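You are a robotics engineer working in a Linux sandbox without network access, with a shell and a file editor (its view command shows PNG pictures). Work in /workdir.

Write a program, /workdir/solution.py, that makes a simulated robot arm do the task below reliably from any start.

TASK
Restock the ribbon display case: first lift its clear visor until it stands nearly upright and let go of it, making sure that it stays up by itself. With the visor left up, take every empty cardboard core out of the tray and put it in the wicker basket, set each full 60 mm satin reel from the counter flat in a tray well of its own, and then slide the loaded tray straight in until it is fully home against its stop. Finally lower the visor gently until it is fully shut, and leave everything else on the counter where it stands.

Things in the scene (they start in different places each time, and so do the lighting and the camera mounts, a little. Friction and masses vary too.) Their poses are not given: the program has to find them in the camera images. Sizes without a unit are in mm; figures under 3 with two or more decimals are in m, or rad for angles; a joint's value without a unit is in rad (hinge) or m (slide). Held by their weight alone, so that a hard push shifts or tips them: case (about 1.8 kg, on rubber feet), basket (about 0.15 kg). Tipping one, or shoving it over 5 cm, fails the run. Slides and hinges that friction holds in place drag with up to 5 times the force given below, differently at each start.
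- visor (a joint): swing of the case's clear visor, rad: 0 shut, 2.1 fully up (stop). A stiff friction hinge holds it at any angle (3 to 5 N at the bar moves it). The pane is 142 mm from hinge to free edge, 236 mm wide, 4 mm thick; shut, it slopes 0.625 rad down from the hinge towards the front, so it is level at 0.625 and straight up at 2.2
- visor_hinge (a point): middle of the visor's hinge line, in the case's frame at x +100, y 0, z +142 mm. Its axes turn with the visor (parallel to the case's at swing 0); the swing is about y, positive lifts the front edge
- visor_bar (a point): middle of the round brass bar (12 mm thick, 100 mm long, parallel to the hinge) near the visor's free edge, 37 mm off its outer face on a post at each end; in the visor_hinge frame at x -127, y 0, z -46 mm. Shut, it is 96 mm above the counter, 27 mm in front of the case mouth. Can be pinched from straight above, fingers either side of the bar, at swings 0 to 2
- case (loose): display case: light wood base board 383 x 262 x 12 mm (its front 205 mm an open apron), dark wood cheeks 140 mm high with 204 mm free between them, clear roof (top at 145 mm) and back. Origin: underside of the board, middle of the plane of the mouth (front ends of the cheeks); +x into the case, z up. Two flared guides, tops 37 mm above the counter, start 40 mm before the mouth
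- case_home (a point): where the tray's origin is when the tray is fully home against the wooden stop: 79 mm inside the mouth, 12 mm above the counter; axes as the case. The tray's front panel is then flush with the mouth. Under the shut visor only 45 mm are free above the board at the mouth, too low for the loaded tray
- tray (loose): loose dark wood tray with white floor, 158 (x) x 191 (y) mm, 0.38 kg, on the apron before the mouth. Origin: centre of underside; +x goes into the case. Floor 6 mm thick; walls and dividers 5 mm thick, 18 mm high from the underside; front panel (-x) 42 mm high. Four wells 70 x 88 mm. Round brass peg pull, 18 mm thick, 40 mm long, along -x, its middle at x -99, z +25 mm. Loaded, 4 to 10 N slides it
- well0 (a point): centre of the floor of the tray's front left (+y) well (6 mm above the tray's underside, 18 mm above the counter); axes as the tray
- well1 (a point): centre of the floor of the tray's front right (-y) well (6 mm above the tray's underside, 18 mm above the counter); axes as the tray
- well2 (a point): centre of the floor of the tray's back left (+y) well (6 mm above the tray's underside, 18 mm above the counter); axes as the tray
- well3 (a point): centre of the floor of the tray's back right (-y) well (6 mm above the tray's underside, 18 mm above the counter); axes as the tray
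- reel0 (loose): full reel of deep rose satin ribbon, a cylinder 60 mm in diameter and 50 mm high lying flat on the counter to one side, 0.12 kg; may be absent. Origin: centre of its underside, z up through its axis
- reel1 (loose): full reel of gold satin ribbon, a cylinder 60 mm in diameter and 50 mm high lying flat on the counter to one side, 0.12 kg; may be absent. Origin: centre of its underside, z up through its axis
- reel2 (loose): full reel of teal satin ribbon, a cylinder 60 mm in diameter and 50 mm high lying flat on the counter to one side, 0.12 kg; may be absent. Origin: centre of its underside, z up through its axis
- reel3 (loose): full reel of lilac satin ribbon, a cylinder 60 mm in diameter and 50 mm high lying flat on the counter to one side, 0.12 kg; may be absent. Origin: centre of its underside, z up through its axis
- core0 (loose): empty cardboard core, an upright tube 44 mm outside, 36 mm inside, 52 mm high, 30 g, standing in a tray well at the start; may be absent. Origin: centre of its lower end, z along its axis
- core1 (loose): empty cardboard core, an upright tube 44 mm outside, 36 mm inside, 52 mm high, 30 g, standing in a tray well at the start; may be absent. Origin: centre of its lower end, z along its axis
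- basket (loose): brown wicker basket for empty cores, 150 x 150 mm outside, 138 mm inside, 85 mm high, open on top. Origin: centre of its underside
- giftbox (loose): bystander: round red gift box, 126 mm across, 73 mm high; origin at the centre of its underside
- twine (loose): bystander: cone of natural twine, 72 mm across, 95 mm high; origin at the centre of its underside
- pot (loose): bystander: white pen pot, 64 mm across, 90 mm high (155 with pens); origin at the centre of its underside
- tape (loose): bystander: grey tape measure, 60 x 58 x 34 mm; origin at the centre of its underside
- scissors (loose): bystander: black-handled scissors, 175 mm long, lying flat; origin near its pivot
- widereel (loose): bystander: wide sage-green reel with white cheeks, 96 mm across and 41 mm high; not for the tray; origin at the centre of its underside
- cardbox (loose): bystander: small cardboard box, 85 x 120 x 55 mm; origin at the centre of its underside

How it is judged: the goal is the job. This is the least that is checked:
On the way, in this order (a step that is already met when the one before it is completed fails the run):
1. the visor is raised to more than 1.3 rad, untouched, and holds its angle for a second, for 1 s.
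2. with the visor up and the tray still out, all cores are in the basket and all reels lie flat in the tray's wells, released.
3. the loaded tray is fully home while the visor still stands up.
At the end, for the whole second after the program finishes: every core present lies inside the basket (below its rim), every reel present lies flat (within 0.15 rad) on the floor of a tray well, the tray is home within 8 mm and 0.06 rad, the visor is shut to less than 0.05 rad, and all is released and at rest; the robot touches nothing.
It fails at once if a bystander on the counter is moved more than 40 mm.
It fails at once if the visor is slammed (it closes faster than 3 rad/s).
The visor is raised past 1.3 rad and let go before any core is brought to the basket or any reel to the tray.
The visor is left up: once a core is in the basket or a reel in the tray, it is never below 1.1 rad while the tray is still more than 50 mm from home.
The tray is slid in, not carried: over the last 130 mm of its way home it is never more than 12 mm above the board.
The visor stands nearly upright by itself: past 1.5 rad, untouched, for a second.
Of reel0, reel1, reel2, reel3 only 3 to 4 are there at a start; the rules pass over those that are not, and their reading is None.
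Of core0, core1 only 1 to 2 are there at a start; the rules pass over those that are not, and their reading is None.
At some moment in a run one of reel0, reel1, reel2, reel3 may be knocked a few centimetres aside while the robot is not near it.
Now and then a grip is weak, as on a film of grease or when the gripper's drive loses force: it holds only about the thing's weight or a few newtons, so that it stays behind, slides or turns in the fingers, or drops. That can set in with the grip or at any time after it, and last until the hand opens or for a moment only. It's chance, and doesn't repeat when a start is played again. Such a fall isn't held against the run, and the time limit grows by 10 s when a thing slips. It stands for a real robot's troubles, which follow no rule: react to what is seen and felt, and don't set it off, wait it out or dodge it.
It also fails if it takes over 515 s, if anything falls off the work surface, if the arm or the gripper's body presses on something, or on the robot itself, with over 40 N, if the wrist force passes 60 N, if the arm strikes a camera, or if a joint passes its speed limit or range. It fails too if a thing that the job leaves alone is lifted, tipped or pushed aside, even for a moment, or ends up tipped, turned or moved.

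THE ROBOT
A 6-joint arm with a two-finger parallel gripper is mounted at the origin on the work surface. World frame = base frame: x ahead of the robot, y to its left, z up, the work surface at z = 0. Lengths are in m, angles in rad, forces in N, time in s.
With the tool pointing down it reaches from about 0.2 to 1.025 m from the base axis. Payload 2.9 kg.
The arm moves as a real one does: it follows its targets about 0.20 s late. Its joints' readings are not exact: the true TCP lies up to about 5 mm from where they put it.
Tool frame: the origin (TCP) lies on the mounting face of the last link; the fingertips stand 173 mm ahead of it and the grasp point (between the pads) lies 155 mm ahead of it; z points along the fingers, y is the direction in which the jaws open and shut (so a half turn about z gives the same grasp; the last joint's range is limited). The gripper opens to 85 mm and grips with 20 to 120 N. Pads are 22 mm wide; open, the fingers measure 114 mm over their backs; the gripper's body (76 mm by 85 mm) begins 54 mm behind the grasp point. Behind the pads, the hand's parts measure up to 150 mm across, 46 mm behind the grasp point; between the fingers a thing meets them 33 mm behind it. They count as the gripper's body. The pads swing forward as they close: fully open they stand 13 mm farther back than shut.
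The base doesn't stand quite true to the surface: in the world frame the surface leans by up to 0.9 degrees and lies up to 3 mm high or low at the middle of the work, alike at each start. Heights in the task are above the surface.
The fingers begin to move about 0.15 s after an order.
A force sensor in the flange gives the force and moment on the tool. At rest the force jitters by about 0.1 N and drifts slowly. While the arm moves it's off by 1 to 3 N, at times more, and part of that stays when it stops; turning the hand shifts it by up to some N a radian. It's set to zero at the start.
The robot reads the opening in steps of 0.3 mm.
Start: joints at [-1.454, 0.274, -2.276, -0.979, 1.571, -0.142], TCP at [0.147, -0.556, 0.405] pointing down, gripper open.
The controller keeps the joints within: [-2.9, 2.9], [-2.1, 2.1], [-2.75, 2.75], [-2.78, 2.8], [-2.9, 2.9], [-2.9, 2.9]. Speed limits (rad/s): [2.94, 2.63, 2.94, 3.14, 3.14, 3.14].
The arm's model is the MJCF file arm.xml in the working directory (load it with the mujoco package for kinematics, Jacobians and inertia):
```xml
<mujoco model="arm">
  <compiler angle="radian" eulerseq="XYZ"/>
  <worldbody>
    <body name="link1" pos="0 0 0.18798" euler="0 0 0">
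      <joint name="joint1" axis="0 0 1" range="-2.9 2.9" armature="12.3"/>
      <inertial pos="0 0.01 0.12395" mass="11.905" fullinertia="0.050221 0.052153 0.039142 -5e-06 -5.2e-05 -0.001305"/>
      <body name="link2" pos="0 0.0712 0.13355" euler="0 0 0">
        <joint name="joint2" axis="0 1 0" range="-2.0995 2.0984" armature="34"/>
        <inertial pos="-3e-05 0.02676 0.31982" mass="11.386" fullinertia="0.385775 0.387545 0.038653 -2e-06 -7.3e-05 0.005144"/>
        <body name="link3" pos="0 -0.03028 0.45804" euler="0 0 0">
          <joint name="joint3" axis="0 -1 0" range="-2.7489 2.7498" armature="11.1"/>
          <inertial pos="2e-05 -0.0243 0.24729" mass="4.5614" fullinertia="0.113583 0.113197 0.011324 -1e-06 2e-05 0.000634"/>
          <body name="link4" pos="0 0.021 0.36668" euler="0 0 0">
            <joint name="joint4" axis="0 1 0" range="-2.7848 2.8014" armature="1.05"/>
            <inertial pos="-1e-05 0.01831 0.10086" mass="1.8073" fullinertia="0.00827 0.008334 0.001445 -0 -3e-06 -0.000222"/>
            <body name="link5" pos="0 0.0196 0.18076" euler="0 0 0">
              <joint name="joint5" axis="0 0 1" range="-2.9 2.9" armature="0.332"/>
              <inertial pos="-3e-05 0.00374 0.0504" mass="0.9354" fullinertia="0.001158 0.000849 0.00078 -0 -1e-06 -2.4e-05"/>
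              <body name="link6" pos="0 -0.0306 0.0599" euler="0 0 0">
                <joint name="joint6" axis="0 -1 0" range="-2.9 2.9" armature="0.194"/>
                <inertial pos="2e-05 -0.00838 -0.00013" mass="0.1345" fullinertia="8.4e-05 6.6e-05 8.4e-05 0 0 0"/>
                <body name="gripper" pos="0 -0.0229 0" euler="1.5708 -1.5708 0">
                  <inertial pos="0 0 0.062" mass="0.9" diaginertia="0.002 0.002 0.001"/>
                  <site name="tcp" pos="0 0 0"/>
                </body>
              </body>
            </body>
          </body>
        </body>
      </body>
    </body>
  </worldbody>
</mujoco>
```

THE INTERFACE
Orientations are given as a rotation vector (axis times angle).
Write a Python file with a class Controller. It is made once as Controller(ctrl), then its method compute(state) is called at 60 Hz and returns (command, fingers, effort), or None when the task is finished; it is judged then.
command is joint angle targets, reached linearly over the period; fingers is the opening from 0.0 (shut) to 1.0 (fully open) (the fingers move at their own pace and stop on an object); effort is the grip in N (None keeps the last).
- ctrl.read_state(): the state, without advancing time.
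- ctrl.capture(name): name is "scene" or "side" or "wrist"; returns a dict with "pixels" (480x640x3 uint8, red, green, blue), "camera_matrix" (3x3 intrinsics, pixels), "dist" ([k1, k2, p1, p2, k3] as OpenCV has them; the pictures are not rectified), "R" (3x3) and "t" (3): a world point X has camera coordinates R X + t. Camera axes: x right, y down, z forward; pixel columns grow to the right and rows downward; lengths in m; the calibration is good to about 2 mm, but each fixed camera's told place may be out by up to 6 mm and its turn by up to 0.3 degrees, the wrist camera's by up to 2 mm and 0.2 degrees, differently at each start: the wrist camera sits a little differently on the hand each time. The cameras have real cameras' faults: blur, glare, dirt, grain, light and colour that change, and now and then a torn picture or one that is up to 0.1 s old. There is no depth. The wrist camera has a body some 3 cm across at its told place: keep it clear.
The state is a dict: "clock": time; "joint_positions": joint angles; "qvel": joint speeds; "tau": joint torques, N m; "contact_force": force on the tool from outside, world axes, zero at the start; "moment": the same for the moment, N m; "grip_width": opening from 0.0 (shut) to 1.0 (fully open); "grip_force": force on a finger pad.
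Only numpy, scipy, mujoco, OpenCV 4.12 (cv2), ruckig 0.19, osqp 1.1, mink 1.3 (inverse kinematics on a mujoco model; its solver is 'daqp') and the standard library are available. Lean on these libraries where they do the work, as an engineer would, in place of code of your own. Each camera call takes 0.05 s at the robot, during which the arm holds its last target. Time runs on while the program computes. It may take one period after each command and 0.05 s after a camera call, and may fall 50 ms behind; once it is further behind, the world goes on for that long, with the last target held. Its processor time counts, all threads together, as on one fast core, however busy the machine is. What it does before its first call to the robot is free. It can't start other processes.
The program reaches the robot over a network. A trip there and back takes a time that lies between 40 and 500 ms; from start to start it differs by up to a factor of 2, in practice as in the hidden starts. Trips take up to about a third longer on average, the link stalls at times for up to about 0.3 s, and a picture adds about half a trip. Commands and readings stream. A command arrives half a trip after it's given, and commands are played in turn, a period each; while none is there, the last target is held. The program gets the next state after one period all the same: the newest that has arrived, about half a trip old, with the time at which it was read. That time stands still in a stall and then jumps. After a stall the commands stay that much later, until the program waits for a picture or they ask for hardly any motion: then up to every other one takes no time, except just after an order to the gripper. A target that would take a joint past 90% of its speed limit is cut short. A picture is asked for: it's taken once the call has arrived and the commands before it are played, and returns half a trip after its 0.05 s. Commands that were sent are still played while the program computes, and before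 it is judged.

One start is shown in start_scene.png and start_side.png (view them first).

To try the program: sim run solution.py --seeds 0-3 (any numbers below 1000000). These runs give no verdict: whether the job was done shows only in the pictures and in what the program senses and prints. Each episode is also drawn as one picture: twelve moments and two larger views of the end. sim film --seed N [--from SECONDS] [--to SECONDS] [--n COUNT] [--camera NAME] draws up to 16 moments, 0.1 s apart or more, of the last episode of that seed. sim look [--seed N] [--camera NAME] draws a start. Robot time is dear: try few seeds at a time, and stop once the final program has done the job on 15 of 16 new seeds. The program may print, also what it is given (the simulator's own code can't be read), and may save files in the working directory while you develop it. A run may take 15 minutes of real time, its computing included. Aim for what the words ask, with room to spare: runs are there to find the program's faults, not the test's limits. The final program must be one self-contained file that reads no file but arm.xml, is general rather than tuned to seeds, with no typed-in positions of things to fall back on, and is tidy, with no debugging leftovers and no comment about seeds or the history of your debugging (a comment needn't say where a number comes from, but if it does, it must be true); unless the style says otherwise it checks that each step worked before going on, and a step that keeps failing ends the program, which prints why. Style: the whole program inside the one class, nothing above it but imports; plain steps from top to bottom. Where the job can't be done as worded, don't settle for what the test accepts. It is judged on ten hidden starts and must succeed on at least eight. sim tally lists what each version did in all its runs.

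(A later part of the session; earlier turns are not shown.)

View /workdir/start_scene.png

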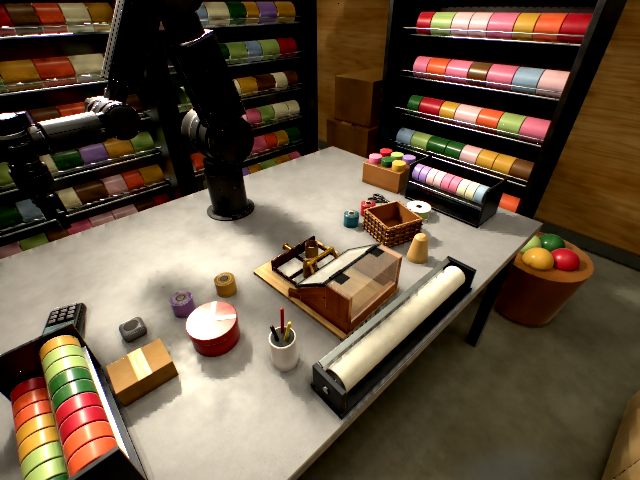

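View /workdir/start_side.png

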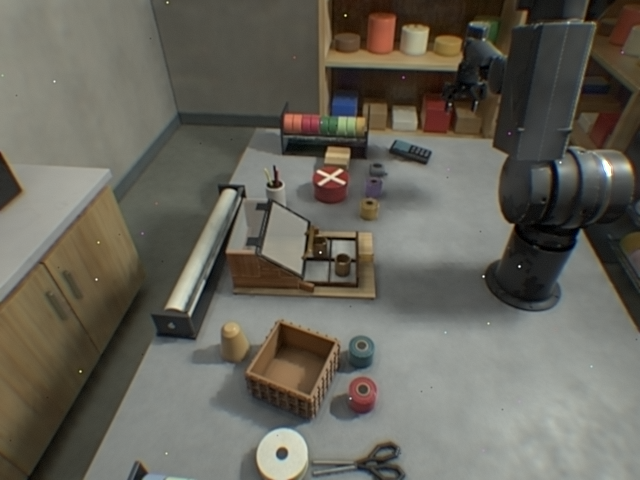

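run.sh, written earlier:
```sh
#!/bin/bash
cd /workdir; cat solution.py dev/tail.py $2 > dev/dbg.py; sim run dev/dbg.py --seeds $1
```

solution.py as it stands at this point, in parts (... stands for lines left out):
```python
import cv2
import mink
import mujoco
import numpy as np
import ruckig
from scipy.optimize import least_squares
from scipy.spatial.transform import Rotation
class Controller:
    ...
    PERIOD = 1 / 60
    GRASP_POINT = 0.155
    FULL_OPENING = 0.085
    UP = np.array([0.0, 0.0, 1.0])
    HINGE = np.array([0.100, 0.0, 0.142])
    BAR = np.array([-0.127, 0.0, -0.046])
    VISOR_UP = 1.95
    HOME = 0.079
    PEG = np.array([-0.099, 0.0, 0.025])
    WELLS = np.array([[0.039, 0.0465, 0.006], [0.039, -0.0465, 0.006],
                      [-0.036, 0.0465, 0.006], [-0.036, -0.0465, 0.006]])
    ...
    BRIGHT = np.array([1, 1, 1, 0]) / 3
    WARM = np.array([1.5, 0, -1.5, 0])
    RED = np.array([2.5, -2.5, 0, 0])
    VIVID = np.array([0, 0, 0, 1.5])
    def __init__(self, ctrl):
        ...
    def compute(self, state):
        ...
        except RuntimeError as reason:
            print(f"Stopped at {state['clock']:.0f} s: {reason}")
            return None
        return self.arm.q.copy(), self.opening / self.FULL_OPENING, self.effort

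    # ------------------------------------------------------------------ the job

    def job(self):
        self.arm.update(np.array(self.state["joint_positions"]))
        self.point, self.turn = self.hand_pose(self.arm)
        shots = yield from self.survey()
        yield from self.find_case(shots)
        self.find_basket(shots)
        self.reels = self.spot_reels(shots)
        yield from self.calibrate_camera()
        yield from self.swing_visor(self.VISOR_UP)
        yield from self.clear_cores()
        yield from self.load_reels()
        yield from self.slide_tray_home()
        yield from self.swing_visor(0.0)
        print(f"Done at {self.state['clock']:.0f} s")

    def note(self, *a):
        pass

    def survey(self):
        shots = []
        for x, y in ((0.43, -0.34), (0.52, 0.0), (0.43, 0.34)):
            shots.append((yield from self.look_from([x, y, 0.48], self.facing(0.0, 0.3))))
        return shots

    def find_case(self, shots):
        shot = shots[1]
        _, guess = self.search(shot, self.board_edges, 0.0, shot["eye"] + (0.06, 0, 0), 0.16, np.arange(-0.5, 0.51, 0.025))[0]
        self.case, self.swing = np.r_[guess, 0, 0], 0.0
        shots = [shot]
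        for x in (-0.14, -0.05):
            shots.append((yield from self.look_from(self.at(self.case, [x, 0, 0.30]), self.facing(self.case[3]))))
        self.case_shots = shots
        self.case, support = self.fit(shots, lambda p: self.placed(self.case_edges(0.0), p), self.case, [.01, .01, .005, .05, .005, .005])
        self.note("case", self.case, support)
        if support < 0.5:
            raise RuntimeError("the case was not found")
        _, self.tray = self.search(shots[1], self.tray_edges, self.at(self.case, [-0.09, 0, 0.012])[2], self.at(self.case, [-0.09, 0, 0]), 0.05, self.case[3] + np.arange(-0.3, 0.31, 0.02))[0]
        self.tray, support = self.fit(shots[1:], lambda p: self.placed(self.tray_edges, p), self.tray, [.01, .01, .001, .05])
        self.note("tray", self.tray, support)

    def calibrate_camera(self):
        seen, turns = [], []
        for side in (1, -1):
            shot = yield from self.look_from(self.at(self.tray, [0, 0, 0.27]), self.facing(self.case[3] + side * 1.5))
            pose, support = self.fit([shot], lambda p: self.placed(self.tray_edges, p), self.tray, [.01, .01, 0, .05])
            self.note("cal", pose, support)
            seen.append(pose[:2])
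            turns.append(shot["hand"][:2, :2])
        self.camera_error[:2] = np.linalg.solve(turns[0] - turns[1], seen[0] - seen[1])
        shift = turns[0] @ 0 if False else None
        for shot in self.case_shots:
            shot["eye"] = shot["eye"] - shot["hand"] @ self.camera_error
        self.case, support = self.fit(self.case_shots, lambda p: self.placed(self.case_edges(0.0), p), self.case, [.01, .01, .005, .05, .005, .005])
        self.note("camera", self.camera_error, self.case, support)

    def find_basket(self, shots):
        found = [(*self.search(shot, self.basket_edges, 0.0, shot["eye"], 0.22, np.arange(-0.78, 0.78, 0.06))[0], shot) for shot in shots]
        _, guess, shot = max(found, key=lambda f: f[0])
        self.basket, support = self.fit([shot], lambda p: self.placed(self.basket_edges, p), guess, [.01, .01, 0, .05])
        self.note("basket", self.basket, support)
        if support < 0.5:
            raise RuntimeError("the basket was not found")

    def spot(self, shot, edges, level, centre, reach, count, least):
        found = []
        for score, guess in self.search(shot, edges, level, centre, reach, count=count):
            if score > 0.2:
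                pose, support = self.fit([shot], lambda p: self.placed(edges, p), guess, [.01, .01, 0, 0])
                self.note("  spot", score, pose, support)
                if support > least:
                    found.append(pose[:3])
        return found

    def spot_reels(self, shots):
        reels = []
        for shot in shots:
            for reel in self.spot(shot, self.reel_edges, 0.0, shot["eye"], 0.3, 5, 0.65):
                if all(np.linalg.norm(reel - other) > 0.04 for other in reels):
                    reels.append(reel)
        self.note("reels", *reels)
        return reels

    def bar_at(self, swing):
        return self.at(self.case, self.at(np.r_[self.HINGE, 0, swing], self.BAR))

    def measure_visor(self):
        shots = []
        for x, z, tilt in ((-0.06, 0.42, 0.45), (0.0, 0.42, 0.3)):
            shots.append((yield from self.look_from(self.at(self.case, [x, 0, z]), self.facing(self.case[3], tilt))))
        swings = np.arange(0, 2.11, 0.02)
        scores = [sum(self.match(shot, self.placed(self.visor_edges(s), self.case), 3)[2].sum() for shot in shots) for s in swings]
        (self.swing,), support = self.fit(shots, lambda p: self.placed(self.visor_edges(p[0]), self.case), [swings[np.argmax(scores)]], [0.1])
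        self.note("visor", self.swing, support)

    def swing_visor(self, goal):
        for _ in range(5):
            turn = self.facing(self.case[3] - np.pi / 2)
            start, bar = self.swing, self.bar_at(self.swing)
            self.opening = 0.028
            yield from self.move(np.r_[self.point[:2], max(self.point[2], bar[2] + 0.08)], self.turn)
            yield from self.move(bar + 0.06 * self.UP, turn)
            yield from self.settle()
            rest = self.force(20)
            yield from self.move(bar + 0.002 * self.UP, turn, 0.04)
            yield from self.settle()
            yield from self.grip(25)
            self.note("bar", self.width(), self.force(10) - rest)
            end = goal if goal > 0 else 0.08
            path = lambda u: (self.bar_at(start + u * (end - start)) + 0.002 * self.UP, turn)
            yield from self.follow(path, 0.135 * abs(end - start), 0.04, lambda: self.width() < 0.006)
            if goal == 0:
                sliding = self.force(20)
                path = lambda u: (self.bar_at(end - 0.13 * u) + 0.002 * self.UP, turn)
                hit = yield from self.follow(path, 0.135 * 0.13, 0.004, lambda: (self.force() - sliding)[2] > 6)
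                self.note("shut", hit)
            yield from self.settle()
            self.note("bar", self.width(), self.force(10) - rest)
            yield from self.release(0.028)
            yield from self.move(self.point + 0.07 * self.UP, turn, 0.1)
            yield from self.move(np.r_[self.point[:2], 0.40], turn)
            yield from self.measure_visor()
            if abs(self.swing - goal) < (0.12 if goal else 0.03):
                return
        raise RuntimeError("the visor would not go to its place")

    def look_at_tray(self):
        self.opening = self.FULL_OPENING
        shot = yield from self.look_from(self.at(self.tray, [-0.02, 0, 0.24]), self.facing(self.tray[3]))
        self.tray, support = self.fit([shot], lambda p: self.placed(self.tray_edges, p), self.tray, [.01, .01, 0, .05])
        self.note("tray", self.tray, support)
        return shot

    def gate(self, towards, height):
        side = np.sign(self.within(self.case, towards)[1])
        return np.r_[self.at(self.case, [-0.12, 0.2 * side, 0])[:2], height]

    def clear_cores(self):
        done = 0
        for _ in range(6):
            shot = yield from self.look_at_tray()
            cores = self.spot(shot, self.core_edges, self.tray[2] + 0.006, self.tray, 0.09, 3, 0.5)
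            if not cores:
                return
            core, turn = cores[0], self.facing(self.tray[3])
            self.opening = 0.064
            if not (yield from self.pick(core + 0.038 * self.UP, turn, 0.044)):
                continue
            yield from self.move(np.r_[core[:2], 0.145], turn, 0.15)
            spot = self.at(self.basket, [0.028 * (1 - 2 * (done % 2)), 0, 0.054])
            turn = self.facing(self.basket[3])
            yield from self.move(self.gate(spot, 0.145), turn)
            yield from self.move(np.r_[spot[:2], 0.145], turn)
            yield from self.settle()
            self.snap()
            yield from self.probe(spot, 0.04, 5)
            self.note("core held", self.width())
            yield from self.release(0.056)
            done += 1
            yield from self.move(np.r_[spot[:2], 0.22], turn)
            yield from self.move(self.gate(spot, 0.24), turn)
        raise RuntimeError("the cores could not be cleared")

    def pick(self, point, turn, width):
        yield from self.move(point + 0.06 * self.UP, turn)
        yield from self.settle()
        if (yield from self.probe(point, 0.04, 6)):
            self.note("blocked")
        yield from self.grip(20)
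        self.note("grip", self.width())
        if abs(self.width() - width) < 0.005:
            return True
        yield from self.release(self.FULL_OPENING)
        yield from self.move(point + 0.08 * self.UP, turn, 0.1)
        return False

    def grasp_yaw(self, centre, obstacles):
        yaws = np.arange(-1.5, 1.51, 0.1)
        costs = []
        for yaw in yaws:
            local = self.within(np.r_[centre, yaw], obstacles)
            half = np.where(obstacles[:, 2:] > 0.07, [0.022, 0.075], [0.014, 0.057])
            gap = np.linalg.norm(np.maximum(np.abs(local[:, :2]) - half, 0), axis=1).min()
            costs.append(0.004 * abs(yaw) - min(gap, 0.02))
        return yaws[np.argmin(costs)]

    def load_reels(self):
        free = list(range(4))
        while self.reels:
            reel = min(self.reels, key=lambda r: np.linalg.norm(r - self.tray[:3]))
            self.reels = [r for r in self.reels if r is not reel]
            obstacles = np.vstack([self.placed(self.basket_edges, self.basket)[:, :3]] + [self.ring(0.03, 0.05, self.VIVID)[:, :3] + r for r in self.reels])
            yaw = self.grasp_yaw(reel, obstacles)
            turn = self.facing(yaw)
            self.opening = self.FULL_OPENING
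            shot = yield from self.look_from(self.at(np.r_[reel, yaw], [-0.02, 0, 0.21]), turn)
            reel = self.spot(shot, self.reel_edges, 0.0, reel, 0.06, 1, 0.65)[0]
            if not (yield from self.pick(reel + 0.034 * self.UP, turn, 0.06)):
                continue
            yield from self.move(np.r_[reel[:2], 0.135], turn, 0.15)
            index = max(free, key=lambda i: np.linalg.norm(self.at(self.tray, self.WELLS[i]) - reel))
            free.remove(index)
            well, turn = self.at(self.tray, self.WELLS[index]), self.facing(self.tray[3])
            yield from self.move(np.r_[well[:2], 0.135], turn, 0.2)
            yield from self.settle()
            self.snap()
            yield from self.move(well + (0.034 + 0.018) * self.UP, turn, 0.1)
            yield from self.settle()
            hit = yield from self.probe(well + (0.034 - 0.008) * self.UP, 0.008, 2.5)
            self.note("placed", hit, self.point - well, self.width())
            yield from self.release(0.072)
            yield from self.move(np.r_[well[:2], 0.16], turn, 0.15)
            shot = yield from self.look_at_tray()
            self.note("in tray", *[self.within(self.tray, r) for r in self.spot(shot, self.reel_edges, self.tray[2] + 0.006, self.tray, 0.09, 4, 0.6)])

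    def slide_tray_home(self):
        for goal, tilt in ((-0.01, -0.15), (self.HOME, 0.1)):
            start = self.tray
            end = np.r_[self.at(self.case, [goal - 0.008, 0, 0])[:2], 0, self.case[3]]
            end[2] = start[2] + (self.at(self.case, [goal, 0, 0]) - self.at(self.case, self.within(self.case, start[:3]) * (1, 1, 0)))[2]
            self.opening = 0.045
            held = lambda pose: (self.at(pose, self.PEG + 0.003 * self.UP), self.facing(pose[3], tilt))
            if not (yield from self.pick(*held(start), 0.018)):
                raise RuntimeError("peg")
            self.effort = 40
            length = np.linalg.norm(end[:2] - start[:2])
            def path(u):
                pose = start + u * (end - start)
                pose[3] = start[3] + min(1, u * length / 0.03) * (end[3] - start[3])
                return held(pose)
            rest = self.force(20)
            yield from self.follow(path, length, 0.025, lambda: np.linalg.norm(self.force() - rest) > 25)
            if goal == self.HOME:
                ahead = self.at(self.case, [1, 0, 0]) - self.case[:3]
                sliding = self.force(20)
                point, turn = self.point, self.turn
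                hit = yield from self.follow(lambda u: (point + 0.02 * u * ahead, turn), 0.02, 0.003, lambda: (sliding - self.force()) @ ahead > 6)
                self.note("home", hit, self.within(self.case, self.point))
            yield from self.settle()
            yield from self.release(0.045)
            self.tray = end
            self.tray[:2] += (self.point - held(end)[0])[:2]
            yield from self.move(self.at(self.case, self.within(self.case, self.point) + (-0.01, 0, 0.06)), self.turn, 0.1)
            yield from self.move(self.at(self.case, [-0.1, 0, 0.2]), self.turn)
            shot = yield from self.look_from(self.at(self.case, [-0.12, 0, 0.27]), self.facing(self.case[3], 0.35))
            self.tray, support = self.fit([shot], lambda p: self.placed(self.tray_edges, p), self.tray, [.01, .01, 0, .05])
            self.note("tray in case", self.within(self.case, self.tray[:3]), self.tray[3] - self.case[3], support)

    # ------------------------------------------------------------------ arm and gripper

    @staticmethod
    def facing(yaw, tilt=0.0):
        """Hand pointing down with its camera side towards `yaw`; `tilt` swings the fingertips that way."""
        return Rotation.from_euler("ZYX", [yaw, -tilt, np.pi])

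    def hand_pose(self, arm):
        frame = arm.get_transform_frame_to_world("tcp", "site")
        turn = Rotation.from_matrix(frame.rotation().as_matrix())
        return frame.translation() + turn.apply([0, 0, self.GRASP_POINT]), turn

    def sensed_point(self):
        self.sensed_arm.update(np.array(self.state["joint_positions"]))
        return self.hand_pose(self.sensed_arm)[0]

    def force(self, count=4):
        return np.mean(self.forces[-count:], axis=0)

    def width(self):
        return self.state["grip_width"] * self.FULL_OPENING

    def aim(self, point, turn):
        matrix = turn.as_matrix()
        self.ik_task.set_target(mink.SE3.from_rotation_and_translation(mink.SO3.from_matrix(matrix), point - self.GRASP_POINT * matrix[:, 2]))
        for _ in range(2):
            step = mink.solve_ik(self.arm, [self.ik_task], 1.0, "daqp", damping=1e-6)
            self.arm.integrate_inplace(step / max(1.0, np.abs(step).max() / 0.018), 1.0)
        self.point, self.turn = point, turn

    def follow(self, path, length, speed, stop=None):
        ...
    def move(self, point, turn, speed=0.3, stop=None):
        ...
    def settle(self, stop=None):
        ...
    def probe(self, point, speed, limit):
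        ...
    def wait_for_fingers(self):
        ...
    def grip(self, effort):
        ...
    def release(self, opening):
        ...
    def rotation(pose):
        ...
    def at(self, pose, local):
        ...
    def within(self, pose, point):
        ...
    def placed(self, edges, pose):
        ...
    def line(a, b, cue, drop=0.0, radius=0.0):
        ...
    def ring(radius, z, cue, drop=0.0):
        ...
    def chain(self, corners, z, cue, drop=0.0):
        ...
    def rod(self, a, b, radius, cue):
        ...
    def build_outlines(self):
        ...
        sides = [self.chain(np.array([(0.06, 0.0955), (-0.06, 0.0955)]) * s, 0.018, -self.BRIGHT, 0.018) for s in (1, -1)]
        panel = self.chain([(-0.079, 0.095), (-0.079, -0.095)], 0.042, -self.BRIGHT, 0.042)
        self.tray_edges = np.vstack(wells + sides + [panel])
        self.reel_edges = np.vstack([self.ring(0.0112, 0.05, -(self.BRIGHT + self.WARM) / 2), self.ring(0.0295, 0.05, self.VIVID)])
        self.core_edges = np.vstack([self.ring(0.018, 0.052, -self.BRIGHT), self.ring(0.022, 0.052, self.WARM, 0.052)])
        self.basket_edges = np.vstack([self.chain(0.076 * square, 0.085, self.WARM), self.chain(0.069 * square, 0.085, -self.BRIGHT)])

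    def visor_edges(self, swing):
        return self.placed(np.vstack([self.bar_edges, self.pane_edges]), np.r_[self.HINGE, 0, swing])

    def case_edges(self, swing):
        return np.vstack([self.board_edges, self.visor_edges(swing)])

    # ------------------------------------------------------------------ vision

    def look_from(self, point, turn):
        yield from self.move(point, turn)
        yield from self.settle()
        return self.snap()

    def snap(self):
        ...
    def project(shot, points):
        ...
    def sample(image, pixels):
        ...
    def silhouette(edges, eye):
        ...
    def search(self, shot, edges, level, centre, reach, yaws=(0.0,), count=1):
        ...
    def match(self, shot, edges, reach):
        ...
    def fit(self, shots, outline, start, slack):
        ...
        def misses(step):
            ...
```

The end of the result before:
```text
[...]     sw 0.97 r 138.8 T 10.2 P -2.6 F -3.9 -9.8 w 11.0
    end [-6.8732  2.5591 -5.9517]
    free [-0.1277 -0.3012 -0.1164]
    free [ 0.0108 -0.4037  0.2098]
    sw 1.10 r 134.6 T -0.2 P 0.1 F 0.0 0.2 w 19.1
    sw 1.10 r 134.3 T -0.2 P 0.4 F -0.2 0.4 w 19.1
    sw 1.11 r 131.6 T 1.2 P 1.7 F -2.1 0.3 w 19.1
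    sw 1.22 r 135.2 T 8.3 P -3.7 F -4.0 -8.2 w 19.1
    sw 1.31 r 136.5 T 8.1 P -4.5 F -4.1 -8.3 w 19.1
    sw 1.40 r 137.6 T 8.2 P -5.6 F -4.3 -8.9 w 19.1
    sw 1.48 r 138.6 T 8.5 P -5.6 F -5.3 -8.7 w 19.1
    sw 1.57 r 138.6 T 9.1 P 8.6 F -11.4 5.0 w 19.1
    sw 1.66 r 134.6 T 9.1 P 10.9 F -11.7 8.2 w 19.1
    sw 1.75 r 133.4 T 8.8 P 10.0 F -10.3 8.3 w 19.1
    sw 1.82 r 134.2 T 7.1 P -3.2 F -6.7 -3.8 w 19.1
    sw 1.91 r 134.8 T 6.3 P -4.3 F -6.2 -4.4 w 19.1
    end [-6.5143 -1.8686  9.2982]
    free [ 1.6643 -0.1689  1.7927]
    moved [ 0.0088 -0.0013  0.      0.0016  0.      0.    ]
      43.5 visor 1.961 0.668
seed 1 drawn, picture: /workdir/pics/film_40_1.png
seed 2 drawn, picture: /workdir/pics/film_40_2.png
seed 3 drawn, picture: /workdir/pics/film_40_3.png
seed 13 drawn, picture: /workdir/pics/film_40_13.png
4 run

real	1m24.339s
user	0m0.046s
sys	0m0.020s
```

```bash
cd /workdir; python - <<'E'
s=open('solution.py').read()
a=s.index('    def job(self):'); b=s.index('    # ------------------------------------------------------------------ arm and gripper')
s=s[:a]+'''    def job(self):
        self.arm.update(np.array(self.state["joint_positions"]))
        self.point, self.turn = self.hand_pose(self.arm)
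        shots = yield from self.survey()
        yield from self.find_case(shots)
        self.find_basket(shots)
        self.reels = self.spot_reels(shots)
        yield from self.raise_visor()
        yield from self.clear_cores()
        yield from self.load_reels()
        yield from self.slide_tray_home()
        yield from self.shut_visor()
        print(f"Done at {self.state['clock']:.0f} s")

    def note(self, *a):
        pass

    def survey(self):
        shots = []
        for x, y in ((0.43, -0.34), (0.50, 0.0), (0.43, 0.34)):
            shots.append((yield from self.look_from([x, y, 0.48], self.facing(0.0, 0.3))))
        return shots

    def find_case(self, shots):
        shot = shots[1]
        _, guess = self.search(shot, self.board_edges, 0.0, shot["eye"] + (0.08, 0, 0), 0.16, np.arange(-0.5, 0.51, 0.025))[0]
        shots = [shot]
        for side in (1, 0, -1):
            shots.append((yield from self.look_from(self.at(guess, [-0.07, 0, 0.32]), self.facing(guess[3] + 1.5 * side))))
        edges = np.vstack([self.board_edges, self.visor_edges(0.0)])
        self.case, self.swing = np.r_[guess, 0, 0], 0.0
        slack = [0.01, 0.01, 0.005, 0.05, 0.005, 0.005]
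        self.case, support = self.fit(shots[::2], lambda pose: self.placed(edges, pose), self.case, slack)
        left, right = (self.fit([shot], lambda pose: self.placed(edges, pose), self.case, [0.01, 0.01, 0, 0.05, 0, 0])[0] for shot in shots[1::2])
        self.camera_error[:2] = np.linalg.solve((shots[1]["hand"] - shots[3]["hand"])[:2, :2], (left - right)[:2])
        for shot in shots:
            shot["eye"] = shot["eye"] - shot["hand"] @ self.camera_error
        self.case, support = self.fit(shots, lambda pose: self.placed(edges, pose), self.case, slack)
        self.note("case", self.case, support, self.camera_error)
        if support < 0.5:
            raise RuntimeError("the case was not found")
        self.tray = np.r_[self.at(self.case, [-0.085, 0, 0.012]), self.case[3:]]

    def find_basket(self, shots):
        found = [(*self.search(shot, self.basket_edges, 0.0, shot["eye"], 0.22, np.arange(-0.78, 0.78, 0.06))[0], shot) for shot in shots]
        _, guess, shot = max(found, key=lambda f: f[0])
        self.basket, support = self.fit([shot], lambda p: self.placed(self.basket_edges, p), guess, [.01, .01, 0, .05])
        self.note("basket", self.basket, support)
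        if support < 0.5:
            raise RuntimeError("the basket was not found")

    def spot(self, shot, edges, level, centre, reach, count, least):
        found = []
        for score, guess in self.search(shot, edges, level, centre, reach, count=count):
            if score > 0.2:
                pose, support = self.fit([shot], lambda p: self.placed(edges, p), guess, [.01, .01, 0, 0])
                self.note("  spot", score, pose, support)
                if support > least:
                    found.append(pose[:3])
        return found

    def spot_reels(self, shots):
        reels = []
        for shot in shots:
            for reel in self.spot(shot, self.reel_edges, 0.0, shot["eye"], 0.3, 5, 0.65):
                if all(np.linalg.norm(reel - other) > 0.04 for other in reels):
                    reels.append(reel)
        self.note("reels", *reels)
        return reels

    def relocate(self, shots, edges, pose, reach, turn):
        _, guess = self.search(shots[0], edges, pose[2], pose, reach, pose[3] + np.arange(-turn, turn + 0.001, 0.02))[0]
        return self.fit(shots, lambda pose: self.placed(edges, pose), np.r_[guess, pose[4:]], [0.01, 0.01, 0, 0.05, 0, 0])

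    def look_at_case(self):
        self.opening = self.FULL_OPENING
        shot = yield from self.look_from(self.at(self.case, [-0.11, 0, 0.34]), self.facing(self.case[3], 0.3))
        old = self.case
        self.case, support = self.relocate([shot], self.board_edges, self.case, 0.04, 0.1)
        self.note("case moved", self.case - old, support)
        return shot

    def measure_visor(self):
        self.opening = self.FULL_OPENING
        shots = [(yield from self.look_from(self.at(self.case, [0.03, 0, 0.40]), self.facing(self.case[3]))), (yield from self.look_at_case())]
        swings = np.arange(0, 2.11, 0.015)
        scores = [sum(self.match(shot, self.placed(self.visor_edges(s), self.case), 3)[2].mean() for shot in shots[:1]) for s in swings]
        guess = swings[np.argmax(scores)]
        (self.swing,), support = self.fit(shots, lambda p: self.placed(self.visor_edges(p[0], guess), self.case), [guess], [0.1])
        self.note("visor", self.swing, support, max(scores))

    def at_bar(self, swing, depth):
        turn = self.facing(self.case[3], np.interp(swing, [1.5, 2.0], [0.3, 0.0])) * Rotation.from_euler("z", np.pi / 2)
        bar = self.at(self.case, self.at(np.r_[self.HINGE, 0, swing], self.BAR))
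        return bar + turn.apply([0, 0, depth]), turn

    def move_visor(self, swings, depths, pinch):
        swings, depths = np.array(swings), np.array(depths)
        self.opening = 0.028
        above, turn = self.at_bar(self.swing, -0.06)
        yield from self.move(np.r_[above[:2], max(self.point[2], above[2])], turn)
        yield from self.move(above, turn)
        yield from self.settle()
        rest = self.force(20)
        if not (yield from self.probe(self.at_bar(self.swing, np.interp(self.swing, swings, depths))[0], 0.03, 6)):
            yield from self.grip(20) if pinch else self.release(0.019)
            start, end = self.swing, (swings[-1] if self.raising else swings[0])
            def path(u, start, end):
                swing = start + u * (end - start)
                return self.at_bar(swing, np.interp(swing, swings, depths))
            trouble = lambda: self.width() < 0.006 or np.linalg.norm(self.force() - rest) > 32
            stopped = False
            if start > end or self.raising:
                stopped = (yield from self.follow(lambda u: path(u, start, end), 0.135 * abs(end - start), 0.027, trouble)) or (yield from self.settle(trouble))
            if pinch and not self.raising and not stopped:
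                start = min(start, end)
                hit = yield from self.follow(lambda u: path(u, start, -0.1), 0.135 * (start + 0.1), 0.0015, lambda: (self.force() - rest)[2] > 14)
                self.note("shut", hit)
            self.note("stroke", stopped, self.width(), self.force() - rest)
        yield from self.release(0.028)
        yield from self.move(self.point - self.turn.apply([0, 0, 0.05]), self.turn, 0.1)
        yield from self.move(np.r_[self.point[:2], 0.38], self.turn)
        yield from self.measure_visor()

    def raise_visor(self):
        self.raising = True
        for _ in range(6):
            if self.swing < 0.95:
                yield from self.move_visor([0, 1.1], [0.001, -0.005], pinch=True)
            else:
                yield from self.move_visor([1.1, 1.5, 1.55, 1.75, 2.04], [0.001, -0.004, -0.003, 0.008, 0.010], pinch=False)
            if self.swing > 1.8:
                return
        raise RuntimeError("the visor would not go up")

    def shut_visor(self):
        self.raising = False
        yield from self.measure_visor()
        for _ in range(6):
            if self.swing > 1.25:
                yield from self.move_visor([1.05, 1.5, 2.0], [0.001, 0.003, 0.002], pinch=False)
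            else:
                yield from self.move_visor([0.06, 0.55, 1.1], [0.0, 0.002, -0.001], pinch=True)
            if self.swing < 0.025:
                return
        raise RuntimeError("the visor would not shut")

    def look_at_tray(self):
        self.opening = self.FULL_OPENING
        shot = yield from self.look_from(self.at(self.tray, [0.0, 0, 0.25]), self.facing(self.tray[3]))
        self.tray, support = self.relocate([shot], self.tray_edges, self.tray, 0.04, 0.16)
        self.note("tray", self.tray, support)
        return shot

    def gate(self, towards, height):
        side = np.sign(self.within(self.case, towards)[1])
        return np.r_[self.at(self.case, [-0.12, 0.2 * side, 0])[:2], height]

    def clear_cores(self):
        done = 0
        for _ in range(6):
            shot = yield from self.look_at_tray()
            cores = self.spot(shot, self.core_edges, self.tray[2] + 0.006, self.tray, 0.09, 3, 0.5)
            if not cores:
                return
            core, turn = cores[0], self.facing(self.tray[3])
            self.opening = 0.064
            if not (yield from self.pick(core + 0.038 * self.UP, turn, 0.044)):
                continue
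            yield from self.move(np.r_[core[:2], 0.145], turn, 0.15)
            spot = self.at(self.basket, [0.028 * (1 - 2 * (done % 2)), 0, 0.054])
            turn = self.facing(self.basket[3])
            yield from self.move(self.gate(spot, 0.145), turn)
            yield from self.move(np.r_[spot[:2], 0.145], turn)
            yield from self.settle()
            self.snap()
            yield from self.probe(spot, 0.04, 5)
            self.note("core held", self.width())
            yield from self.release(0.056)
            done += 1
            yield from self.look_from(np.r_[spot[:2], 0.24], turn)
            yield from self.move(self.gate(spot, 0.24), turn)
        raise RuntimeError("the cores could not be cleared")

    def pick(self, point, turn, width):
        yield from self.move(point + 0.06 * self.UP, turn)
        yield from self.settle()
        if (yield from self.probe(point, 0.04, 6)):
            self.note("blocked")
        yield from self.grip(20)
        self.note("grip", self.width())
        if abs(self.width() - width) < 0.005:
            return True
        yield from self.release(self.FULL_OPENING)
        yield from self.move(point + 0.08 * self.UP, turn, 0.1)
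        return False

    def grasp_yaw(self, centre, obstacles):
        yaws = np.arange(-1.5, 1.51, 0.1)
        costs = []
        for yaw in yaws:
            local = self.within(np.r_[centre, yaw], obstacles)
            half = np.where(obstacles[:, 2:] > 0.07, [0.022, 0.075], [0.014, 0.057])
            gap = np.linalg.norm(np.maximum(np.abs(local[:, :2]) - half, 0), axis=1).min()
            costs.append(0.004 * abs(yaw) - min(gap, 0.02))
        return yaws[np.argmin(costs)]

    def load_reels(self):
        free = list(range(4))
        while self.reels:
            reel = min(self.reels, key=lambda r: np.linalg.norm(r - self.tray[:3]))
            self.reels = [r for r in self.reels if r is not reel]
            obstacles = np.vstack([self.placed(self.basket_edges, self.basket)[:, :3]] + [self.ring(0.03, 0.05, self.VIVID)[:, :3] + r for r in self.reels])
            yaw = self.grasp_yaw(reel, obstacles)
            turn = self.facing(yaw)
            self.opening = self.FULL_OPENING
            shot = yield from self.look_from(self.at(np.r_[reel, yaw], [-0.02, 0, 0.21]), turn)
            was = reel
            reel = self.spot(shot, self.reel_edges, 0.0, reel, 0.06, 1, 0.65)[0]
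            self.note("reel", reel, reel - was, yaw)
            if not (yield from self.pick(reel + 0.034 * self.UP, turn, 0.06)):
                continue
            yield from self.move(np.r_[reel[:2], 0.135], turn, 0.15)
            index = max(free, key=lambda i: np.linalg.norm(self.at(self.tray, self.WELLS[i]) - reel))
            free.remove(index)
            well, turn = self.at(self.tray, self.WELLS[index]), self.facing(self.tray[3])
            yield from self.move(np.r_[well[:2], 0.135], turn, 0.2)
            yield from self.settle()
            self.snap()
            yield from self.move(well + (0.034 + 0.018) * self.UP, turn, 0.04)
            yield from self.settle()
            hit = (yield from self.probe(well + (0.034 + 0.006) * self.UP, 0.008, 3)) or (yield from self.probe(well + (0.034 - 0.008) * self.UP, 0.002, 2.5))
            self.note("placed", hit, self.point - well, self.width())
            yield from self.release(0.072)
            yield from self.move(np.r_[well[:2], 0.16], turn, 0.15)
            shot = yield from self.look_at_tray()
            self.note("in tray", *[self.within(self.tray, r) for r in self.spot(shot, self.reel_edges, self.tray[2] + 0.006, self.tray, 0.09, 4, 0.6)])

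    def slide_tray_home(self):
        yield from self.look_at_case()
        for _ in range(4):
            start, side, _ = self.within(self.case, self.tray[:3])
            start -= 0.014
            def path(x):
                done = (x - start) / (self.HOME - start)
                return self.at(self.case, [x - 0.0925, side * max(0, 1 - 2 * done), 0.038 + 0.03 * (x - start)]), self.facing(self.case[3], np.interp(x, [-0.08, 0.06], [0, 0.2]))
            self.opening = 0.06
            point, turn = path(start)
            yield from self.move(point + (-0.02, 0, 0.16), turn)
            yield from self.move(point + 0.05 * self.UP, turn)
            yield from self.settle()
            if not (yield from self.probe(point, 0.03, 6)):
                ahead = self.rotation(self.case)[:, 0]
                rest, near = self.force(20), self.HOME - 0.006
                jammed = yield from self.follow(lambda u: path(start + u * (near - start)), near - start, 0.025, lambda: np.linalg.norm(self.force() - rest) > 20)
                self.note("pushed", jammed, self.force(20) - rest)
                if not jammed:
                    yield from self.settle()
                    hit = yield from self.follow(lambda u: path(near + 0.01 * u), 0.01, 0.002, lambda: (rest - self.force()) @ ahead > 12)
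                    yield from self.settle()
                    self.note("home", hit, self.within(self.case, self.point), self.force() - rest)
            self.tray = np.r_[self.at(self.case, self.within(self.case, self.point) * (1, 1, 0) + (0.0925, 0, 0.012)), self.case[3:]]
            yield from self.move(self.point - 0.008 * self.rotation(self.case)[:, 0], self.turn, 0.05)
            yield from self.move(self.point + (-0.03, 0, 0.12), self.turn, 0.15)
            shot = yield from self.look_at_case()
            self.tray, support = self.relocate([shot], self.tray_edges, self.tray, 0.02, 0.08)
            self.note("tray in case", self.within(self.case, self.tray[:3]), self.tray[3] - self.case[3], support)
            if self.within(self.case, self.tray[:3])[0] > self.HOME - 0.003:
                return
        raise RuntimeError("the tray would not go home")

'''+s[b:]
a=s.index('    def visor_edges'); b=s.index('    # ------------------------------------------------------------------ vision')
s=s[:a]+'''    def visor_edges(self, swing, near=None):
        edges = np.vstack([self.bar_edges, self.pane_edges]) if (swing if near is None else near) < 1.3 else self.bar_edges
        return self.placed(edges, np.r_[self.HINGE, 0, swing])

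'''+s[b:]
open('solution.py','w').write(s)
E
time dev/run.sh 1-4
```

```text
seed 1: ran (305.3 s, 2.91 s of it while the program computed)
  peaks (forces smoothed over 0.04 s; joint_speed as a share of its limit): {'wrist_N': 36.92, 'joint_speed': 0.61}
  printed:
    LOG data/run_5611.pkl
      20.0 case [ 0.6268  0.0347 -0.0042  0.1723  0.0149 -0.0014] 0.848 [-0.001  -0.0018  0.    ]
      20.0 basket [ 0.5606 -0.3653  0.     -0.0666] 0.814
      20.0 reels [ 0.4374 -0.2587  0.    ] [ 0.4128 -0.3884  0.    ] [0.4274 0.3746 0.    ]
      37.2 stroke False 0.011 [-9.2576 -1.6981 -5.4163]
      45.3 case moved [ 0.0016 -0.0008  0.      0.0003  0.      0.    ] 0.957
      45.3 visor 1.073 0.784 0.973
      61.0 stroke False 0.019 [-5.9906 -2.4004  6.8038]
      69.5 case moved [0.0022 0.0011 0.     0.002  0.     0.    ] 0.957
      69.5 visor 2.001 0.828 0.997
      72.1 tray [ 0.5517  0.0196  0.0091  0.1571  0.0149 -0.0014] 0.648
      78.9 grip 0.044
      87.3 core held 0.044
      94.7 tray [ 0.5517  0.0195  0.0091  0.1572  0.0149 -0.0014] 0.685
     101.2 grip 0.044
     109.3 core held 0.044
     116.8 tray [ 0.5517  0.0195  0.0091  0.1574  0.0149 -0.0014] 0.701
     120.2 reel [ 0.4386 -0.2604  0.    ] [ 0.0012 -0.0018  0.    ] 0.000
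     126.7 grip 0.059
     140.9 placed True [ 0.0001 -0.      0.0335] 0.059
     145.1 tray [ 0.552   0.0195  0.0091  0.1557  0.0149 -0.0014] 0.681
     145.1 in tray [0.0386 0.0481 0.0066]
     148.9 reel [0.4311 0.374  0.    ] [ 0.0037 -0.0006  0.    ] 0.000
     155.3 grip 0.059
     165.8 placed True [ 0.0001 -0.0001  0.0409] 0.059
     169.9 tray [ 0.552   0.0195  0.0091  0.1557  0.0149 -0.0014] 0.646
     169.9 in tray [0.0386 0.0481 0.0066] [ 0.0393 -0.0457  0.0065]
     173.8 reel [ 0.3704 -0.3272  0.    ] [-0.0424  0.0612  0.    ] 0.000
     180.4 grip 0.059
     195.5 placed True [ 0.0001 -0.0001  0.0323] 0.059
     199.7 tray [ 0.5522  0.0195  0.0091  0.1547  0.0149 -0.0014] 0.609
     199.7 in tray [0.0385 0.048  0.0066] [ 0.0393 -0.0457  0.0065] [-0.0358  0.0471  0.0055]
     202.3 case moved [-0.0001  0.0001  0.      0.0007  0.      0.    ] 0.955
     215.6 pushed False [-3.199  -0.8684 -0.884 ]
     222.0 home False [-0.0095  0.      0.0433] [-3.5943 -0.8756 -0.5877]
     225.9 case moved [ 0.0001 -0.0002  0.     -0.      0.      0.    ] 1.000
     225.9 tray in case [0.0807 0.0038 0.012 ] 0.003 0.566
     231.6 case moved [ 0.0001 -0.      0.      0.0007  0.      0.    ] 1.000
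     231.6 visor 2.003 0.831 0.997
     246.5 stroke False 0.019 [1.1412 3.2266 6.5997]
     254.6 case moved [ 0.     -0.0002  0.     -0.0007  0.      0.    ] 1.000
     254.6 visor 1.095 0.794 0.998
     264.1 stroke True 0.011 [-14.261  -17.0642  23.2518]
     272.2 case moved [ 0.0012  0.0006  0.     -0.0024  0.      0.    ] 1.000
     272.2 visor 0.890 0.973 0.994
     294.3 shut True
     294.3 stroke False 0.011 [ 4.7643 16.0349 14.4434]
     302.9 case moved [0.0011 0.0028 0.     0.0003 0.     0.    ] 1.000
     302.9 visor 0.003 0.848 0.941
    Done at 303 s
seed 2: ran (328.86 s, 2.9 s of it while the program computed)
  peaks (forces smoothed over 0.04 s; joint_speed as a share of its limit): {'wrist_N': 53.09, 'joint_speed': 0.52}
  printed:
    LOG data/run_5616.pkl
      19.9 case [ 0.6184 -0.0111 -0.0041 -0.1386  0.0126 -0.0054] 0.912 [-0.0014  0.0006  0.    ]
      19.9 basket [0.5593 0.3682 0.     0.1562] 0.745
      19.9 reels [ 0.4316 -0.2767  0.    ] [0.4321 0.2789 0.    ] [0.4123 0.3835 0.    ]
      36.9 stroke False 0.011 [-6.8205  2.961  -6.4657]
      45.3 case moved [-0.0002 -0.0022  0.      0.0008  0.      0.    ] 0.948
      45.3 visor 1.095 0.733 0.895
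      60.8 stroke False 0.019 [-8.2926  0.9782  3.4308]
      68.7 case moved [ 0.0232 -0.0031  0.     -0.0017  0.      0.    ] 0.960
      68.7 visor 1.850 0.803 0.961
      71.2 tray [ 0.5644  0.0005  0.009  -0.2183  0.0126 -0.0054] 0.651
      77.7 grip 0.044
      86.1 core held 0.043
      93.5 tray [ 0.5646  0.0001  0.009  -0.2192  0.0126 -0.0054] 0.587
      96.9 reel [ 0.4324 -0.2755  0.    ] [0.0008 0.0012 0.    ] 0.000
     103.3 grip 0.059
     117.5 placed True [ 0.0002 -0.      0.0336] 0.059
     121.6 tray [ 0.5651  0.0001  0.009  -0.2187  0.0126 -0.0054] 0.548
     121.6 in tray [0.0382 0.0483 0.0067]
     125.8 reel [0.4347 0.2804 0.    ] [0.0027 0.0016 0.    ] 0.100
     132.3 grip 0.059
     143.3 placed True [ 0.0001 -0.0001  0.0397] 0.059
     147.5 tray [ 0.5655  0.0001  0.009  -0.2167  0.0126 -0.0054] 0.478
     147.5 in tray [0.0384 0.0482 0.0067] [ 0.0388 -0.0454  0.0062]
     151.3 reel [0.3863 0.4212 0.    ] [-0.0259  0.0377  0.    ] 0.000
     157.7 grip 0.059
     168.3 placed True [ 0.0001 -0.0001  0.041 ] 0.059
     172.4 tray [ 0.5656  0.0002  0.009  -0.217   0.0126 -0.0054] 0.484
     172.4 in tray [ 0.0388 -0.0455  0.0062] [0.0383 0.0482 0.0067] [-0.0367 -0.0465  0.0053]
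     175.0 case moved [ 0.     -0.0002  0.     -0.0002  0.      0.    ] 0.958
     188.1 pushed False [-1.9579  0.4286 -1.532 ]
     194.6 home False [-0.0095 -0.      0.0432] [-3.6711  0.0445  0.027 ]
     198.8 case moved [-0.  0.  0. -0.  0.  0.] 1.000
     198.8 tray in case [0.0848 0.0059 0.0121] 0.002 0.451
     204.6 case moved [-0.0001  0.0002  0.      0.0008  0.      0.    ] 1.000
     204.6 visor 1.852 0.833 1.000
     218.7 stroke False 0.019 [3.07   0.64   6.1357]
     226.8 case moved [ 0.0001 -0.0001  0.      0.0002  0.      0.    ] 1.000
     226.8 visor 1.083 0.725 0.845
     236.4 stroke True 0.011 [-19.8058  -0.5767  25.1733]
     244.7 case moved [0.0005 0.0001 0.     0.0027 0.     0.    ] 1.000
     244.7 visor 0.901 0.857 0.861
     253.7 stroke True 0.011 [-29.6346  -1.2302  19.2252]
     262.0 case moved [ 0.0008 -0.0011  0.      0.0002  0.      0.    ] 1.000
     262.0 visor 0.775 0.780 0.730
     271.1 stroke True 0.011 [-26.8102   2.0703  18.7612]
     279.4 case moved [ 0.0008 -0.0006  0.      0.0106  0.      0.    ] 1.000
     279.4 visor 0.648 0.759 0.757
     288.7 stroke True 0.011 [-29.0494   0.2374  15.5414]
     297.1 case moved [ 0.001  -0.0009  0.      0.0097  0.      0.    ] 1.000
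     297.1 visor 0.503 0.774 0.755
     317.9 shut True
     317.9 stroke False 0.011 [-7.6496 -7.0957 14.2694]
     326.5 case moved [-0.0002  0.0003  0.      0.0013  0.      0.    ] 1.000
     326.5 visor 1.370 0.561 0.785
    Stopped at 326 s: the visor would not shut
seed 3: ran (303.9 s, 2.79 s of it while the program computed)
  peaks (forces smoothed over 0.04 s; joint_speed as a share of its limit): {'wrist_N': 34.46, 'joint_speed': 0.56}
  printed:
    LOG data/run_5614.pkl
      20.1 case [ 0.6118 -0.0151 -0.0037  0.04    0.0188 -0.0023] 0.952 [-0.0002 -0.0006  0.    ]
      20.1 basket [0.5696 0.3794 0.     0.1322] 0.798
      20.1 reels [ 0.4181 -0.2615  0.    ] [0.4195 0.3797 0.    ] [0.4092 0.2793 0.    ]
      37.1 stroke False 0.011 [-8.7584 -1.3257 -4.8946]
      45.2 case moved [ 0.0008 -0.0009  0.      0.0024  0.      0.    ] 0.947
      45.2 visor 1.084 0.729 0.876
      60.7 stroke False 0.019 [-6.9897 -1.5624  1.2334]
      69.0 case moved [ 0.0006 -0.0003  0.     -0.0019  0.      0.    ] 0.947
      69.0 visor 2.021 0.833 1.000
      71.6 tray [ 0.5307 -0.0209  0.0099 -0.0217  0.0188 -0.0023] 0.781
      78.4 grip 0.044
      86.8 core held 0.044
      94.3 tray [ 0.5305 -0.0208  0.0099 -0.0196  0.0188 -0.0023] 0.793
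     101.0 grip 0.044
     109.4 core held 0.044
     117.1 tray [ 0.5306 -0.0208  0.0099 -0.0197  0.0188 -0.0023] 0.803
     120.4 reel [ 0.4187 -0.2622  0.    ] [ 0.0006 -0.0006  0.    ] 0.000
     126.9 grip 0.059
     141.0 placed True [ 0.0001 -0.      0.0333] 0.059
     145.2 tray [ 0.5308 -0.0208  0.0099 -0.0209  0.0188 -0.0023] 0.764
     145.2 in tray [0.0387 0.0482 0.0068]
     148.8 reel [0.3872 0.3382 0.    ] [-0.0221  0.0588  0.    ] 0.500
     155.3 grip 0.059
     166.7 placed True [ 0.0001 -0.0001  0.0398] 0.059
     170.9 tray [ 0.5314 -0.0211  0.0099 -0.0191  0.0188 -0.0023] 0.727
     170.9 in tray [0.0387 0.0481 0.0068] [ 0.0393 -0.0455  0.0066]
     174.8 reel [0.4237 0.3873 0.    ] [0.0042 0.0075 0.    ] 0.000
     181.2 grip 0.059
     191.8 placed True [ 0.     -0.0001  0.0407] 0.059
     195.8 tray [ 0.5314 -0.021   0.0099 -0.0181  0.0188 -0.0023] 0.694
     195.8 in tray [0.0387 0.048  0.0068] [-0.037  -0.047   0.0052] [ 0.0392 -0.0456  0.0066]
     198.5 case moved [-0.      0.0001  0.      0.0004  0.      0.    ] 0.947
     213.3 pushed False [-1.9331 -0.3734 -2.2668]
     219.5 home False [-0.0095 -0.      0.0434] [-2.2583  0.0381 -2.4856]
     223.3 case moved [-0.0001  0.      0.      0.0001  0.      0.    ] 1.000
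     223.3 tray in case [0.0855 0.0064 0.0121] 0.004 0.603
     229.1 case moved [ 0.     -0.0001  0.      0.0001  0.      0.    ] 1.000
     229.1 visor 2.023 0.833 1.000
     244.8 stroke False 0.019 [3.5473 5.5707 3.1913]
     252.8 case moved [-0.     -0.      0.      0.0001  0.      0.    ] 1.000
     252.8 visor 1.087 0.736 0.922
     262.3 stroke True 0.011 [-19.3653 -10.9637  23.5674]
     270.5 case moved [ 0.0014  0.0008  0.     -0.002   0.      0.    ] 1.000
     270.5 visor 0.878 0.914 0.967
     292.9 shut True
     292.9 stroke False 0.011 [ 3.7619 13.9135 14.3917]
     301.5 case moved [ 0.0018  0.0015  0.     -0.002   0.      0.    ] 1.000
     301.5 visor 0.001 0.954 0.966
    Done at 301 s
seed 4: ran (262.25 s, 2.62 s of it while the program computed)
  peaks (forces smoothed over 0.04 s; joint_speed as a share of its limit): {'wrist_N': 32.2, 'joint_speed': 0.5}
  printed:
    LOG data/run_5617.pkl
      17.9 case [ 0.6312 -0.0151 -0.006  -0.1424  0.0129 -0.0053] 0.880 [ 0.0001 -0.0005  0.    ]
      17.9 basket [ 0.5664  0.3533  0.     -0.3273] 0.780
      17.9 reels [ 0.4249 -0.2694  0.    ] [0.4302 0.2759 0.    ] [0.4071 0.3787 0.    ]
      34.5 stroke False 0.011 [-10.615    4.7891   1.7318]
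      42.3 case moved [-0.0018 -0.0018  0.      0.0022  0.      0.    ] 0.973
      42.3 visor 1.083 0.795 1.000
      55.3 stroke False 0.019 [-2.4684  0.3136  4.0742]
      62.6 case moved [ 0.      0.0001  0.     -0.0002  0.      0.    ] 0.976
      62.6 visor 2.011 0.833 1.000
      64.8 tray [ 0.5525 -0.0045  0.0071 -0.2158  0.0129 -0.0053] 0.724
      70.8 grip 0.044
      78.3 core held 0.044
      85.0 tray [ 0.5524 -0.0046  0.0071 -0.2149  0.0129 -0.0053] 0.746
      90.8 grip 0.044
      98.6 core held 0.044
     105.3 tray [ 0.5521 -0.0045  0.0071 -0.2175  0.0129 -0.0053] 0.790
     108.3 reel [ 0.4247 -0.269   0.    ] [-0.0002  0.0004  0.    ] 0.000
     114.1 grip 0.059
     126.3 placed True [ 0.0001 -0.0001  0.0356] 0.059
     130.3 tray [ 0.5525 -0.0045  0.0071 -0.2164  0.0129 -0.0053] 0.729
     130.3 in tray [0.0374 0.048  0.0067]
     133.8 reel [0.4312 0.2763 0.    ] [0.001  0.0004 0.    ] 0.200
     139.6 grip 0.059
     151.2 placed True [ 0.0001 -0.0001  0.0417] 0.059
     155.2 tray [ 0.5531 -0.0048  0.0071 -0.2143  0.0129 -0.0053] 0.701
     155.2 in tray [ 0.0385 -0.0456  0.0063] [0.0373 0.048  0.0067]
     158.5 reel [0.4093 0.3798 0.    ] [0.0022 0.0011 0.    ] 0.000
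     164.3 grip 0.059
     176.0 placed True [ 0.0001 -0.0001  0.0423] 0.059
     179.9 tray [ 0.5531 -0.0047  0.0071 -0.2143  0.0129 -0.0053] 0.689
     179.9 in tray [ 0.0385 -0.0457  0.0063] [-0.0363 -0.047   0.0053] [0.0373 0.0479 0.0067]
     182.2 case moved [-0.0001 -0.0004  0.     -0.0003  0.      0.    ] 0.975
     194.7 pushed False [-2.8875 -0.3149 -0.8619]
     200.7 home False [-0.0095 -0.      0.0432] [-3.1491 -0.0351 -2.0191]
     204.5 case moved [ 0.0001  0.      0.     -0.001   0.      0.    ] 1.000
     204.5 tray in case [0.0853 0.0068 0.0121] 0.005 0.628
     209.9 case moved [-0.      0.0004  0.      0.0021  0.      0.    ] 1.000
     209.9 visor 2.013 0.833 1.000
     222.3 stroke False 0.019 [0.4301 0.2654 0.3049]
     230.3 case moved [-0.0001 -0.0003  0.     -0.0005  0.      0.    ] 1.000
     230.3 visor 1.081 0.813 1.000
     251.8 shut True
     251.8 stroke False 0.011 [  4.3623 -11.1946  14.0669]
     260.2 case moved [ 0.0004  0.0009  0.     -0.0014  0.      0.    ] 1.000
     260.2 visor 0.006 0.854 0.951
    Done at 260 s
seed 1 drawn, picture: /workdir/pics/film_44_1.png
seed 2 drawn, picture: /workdir/pics/film_44_2.png
seed 3 drawn, picture: /workdir/pics/film_44_3.png
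seed 4 drawn, picture: /workdir/pics/film_44_4.png
4 run

real	9m33.255s
user	0m0.048s
sys	0m0.024s
```

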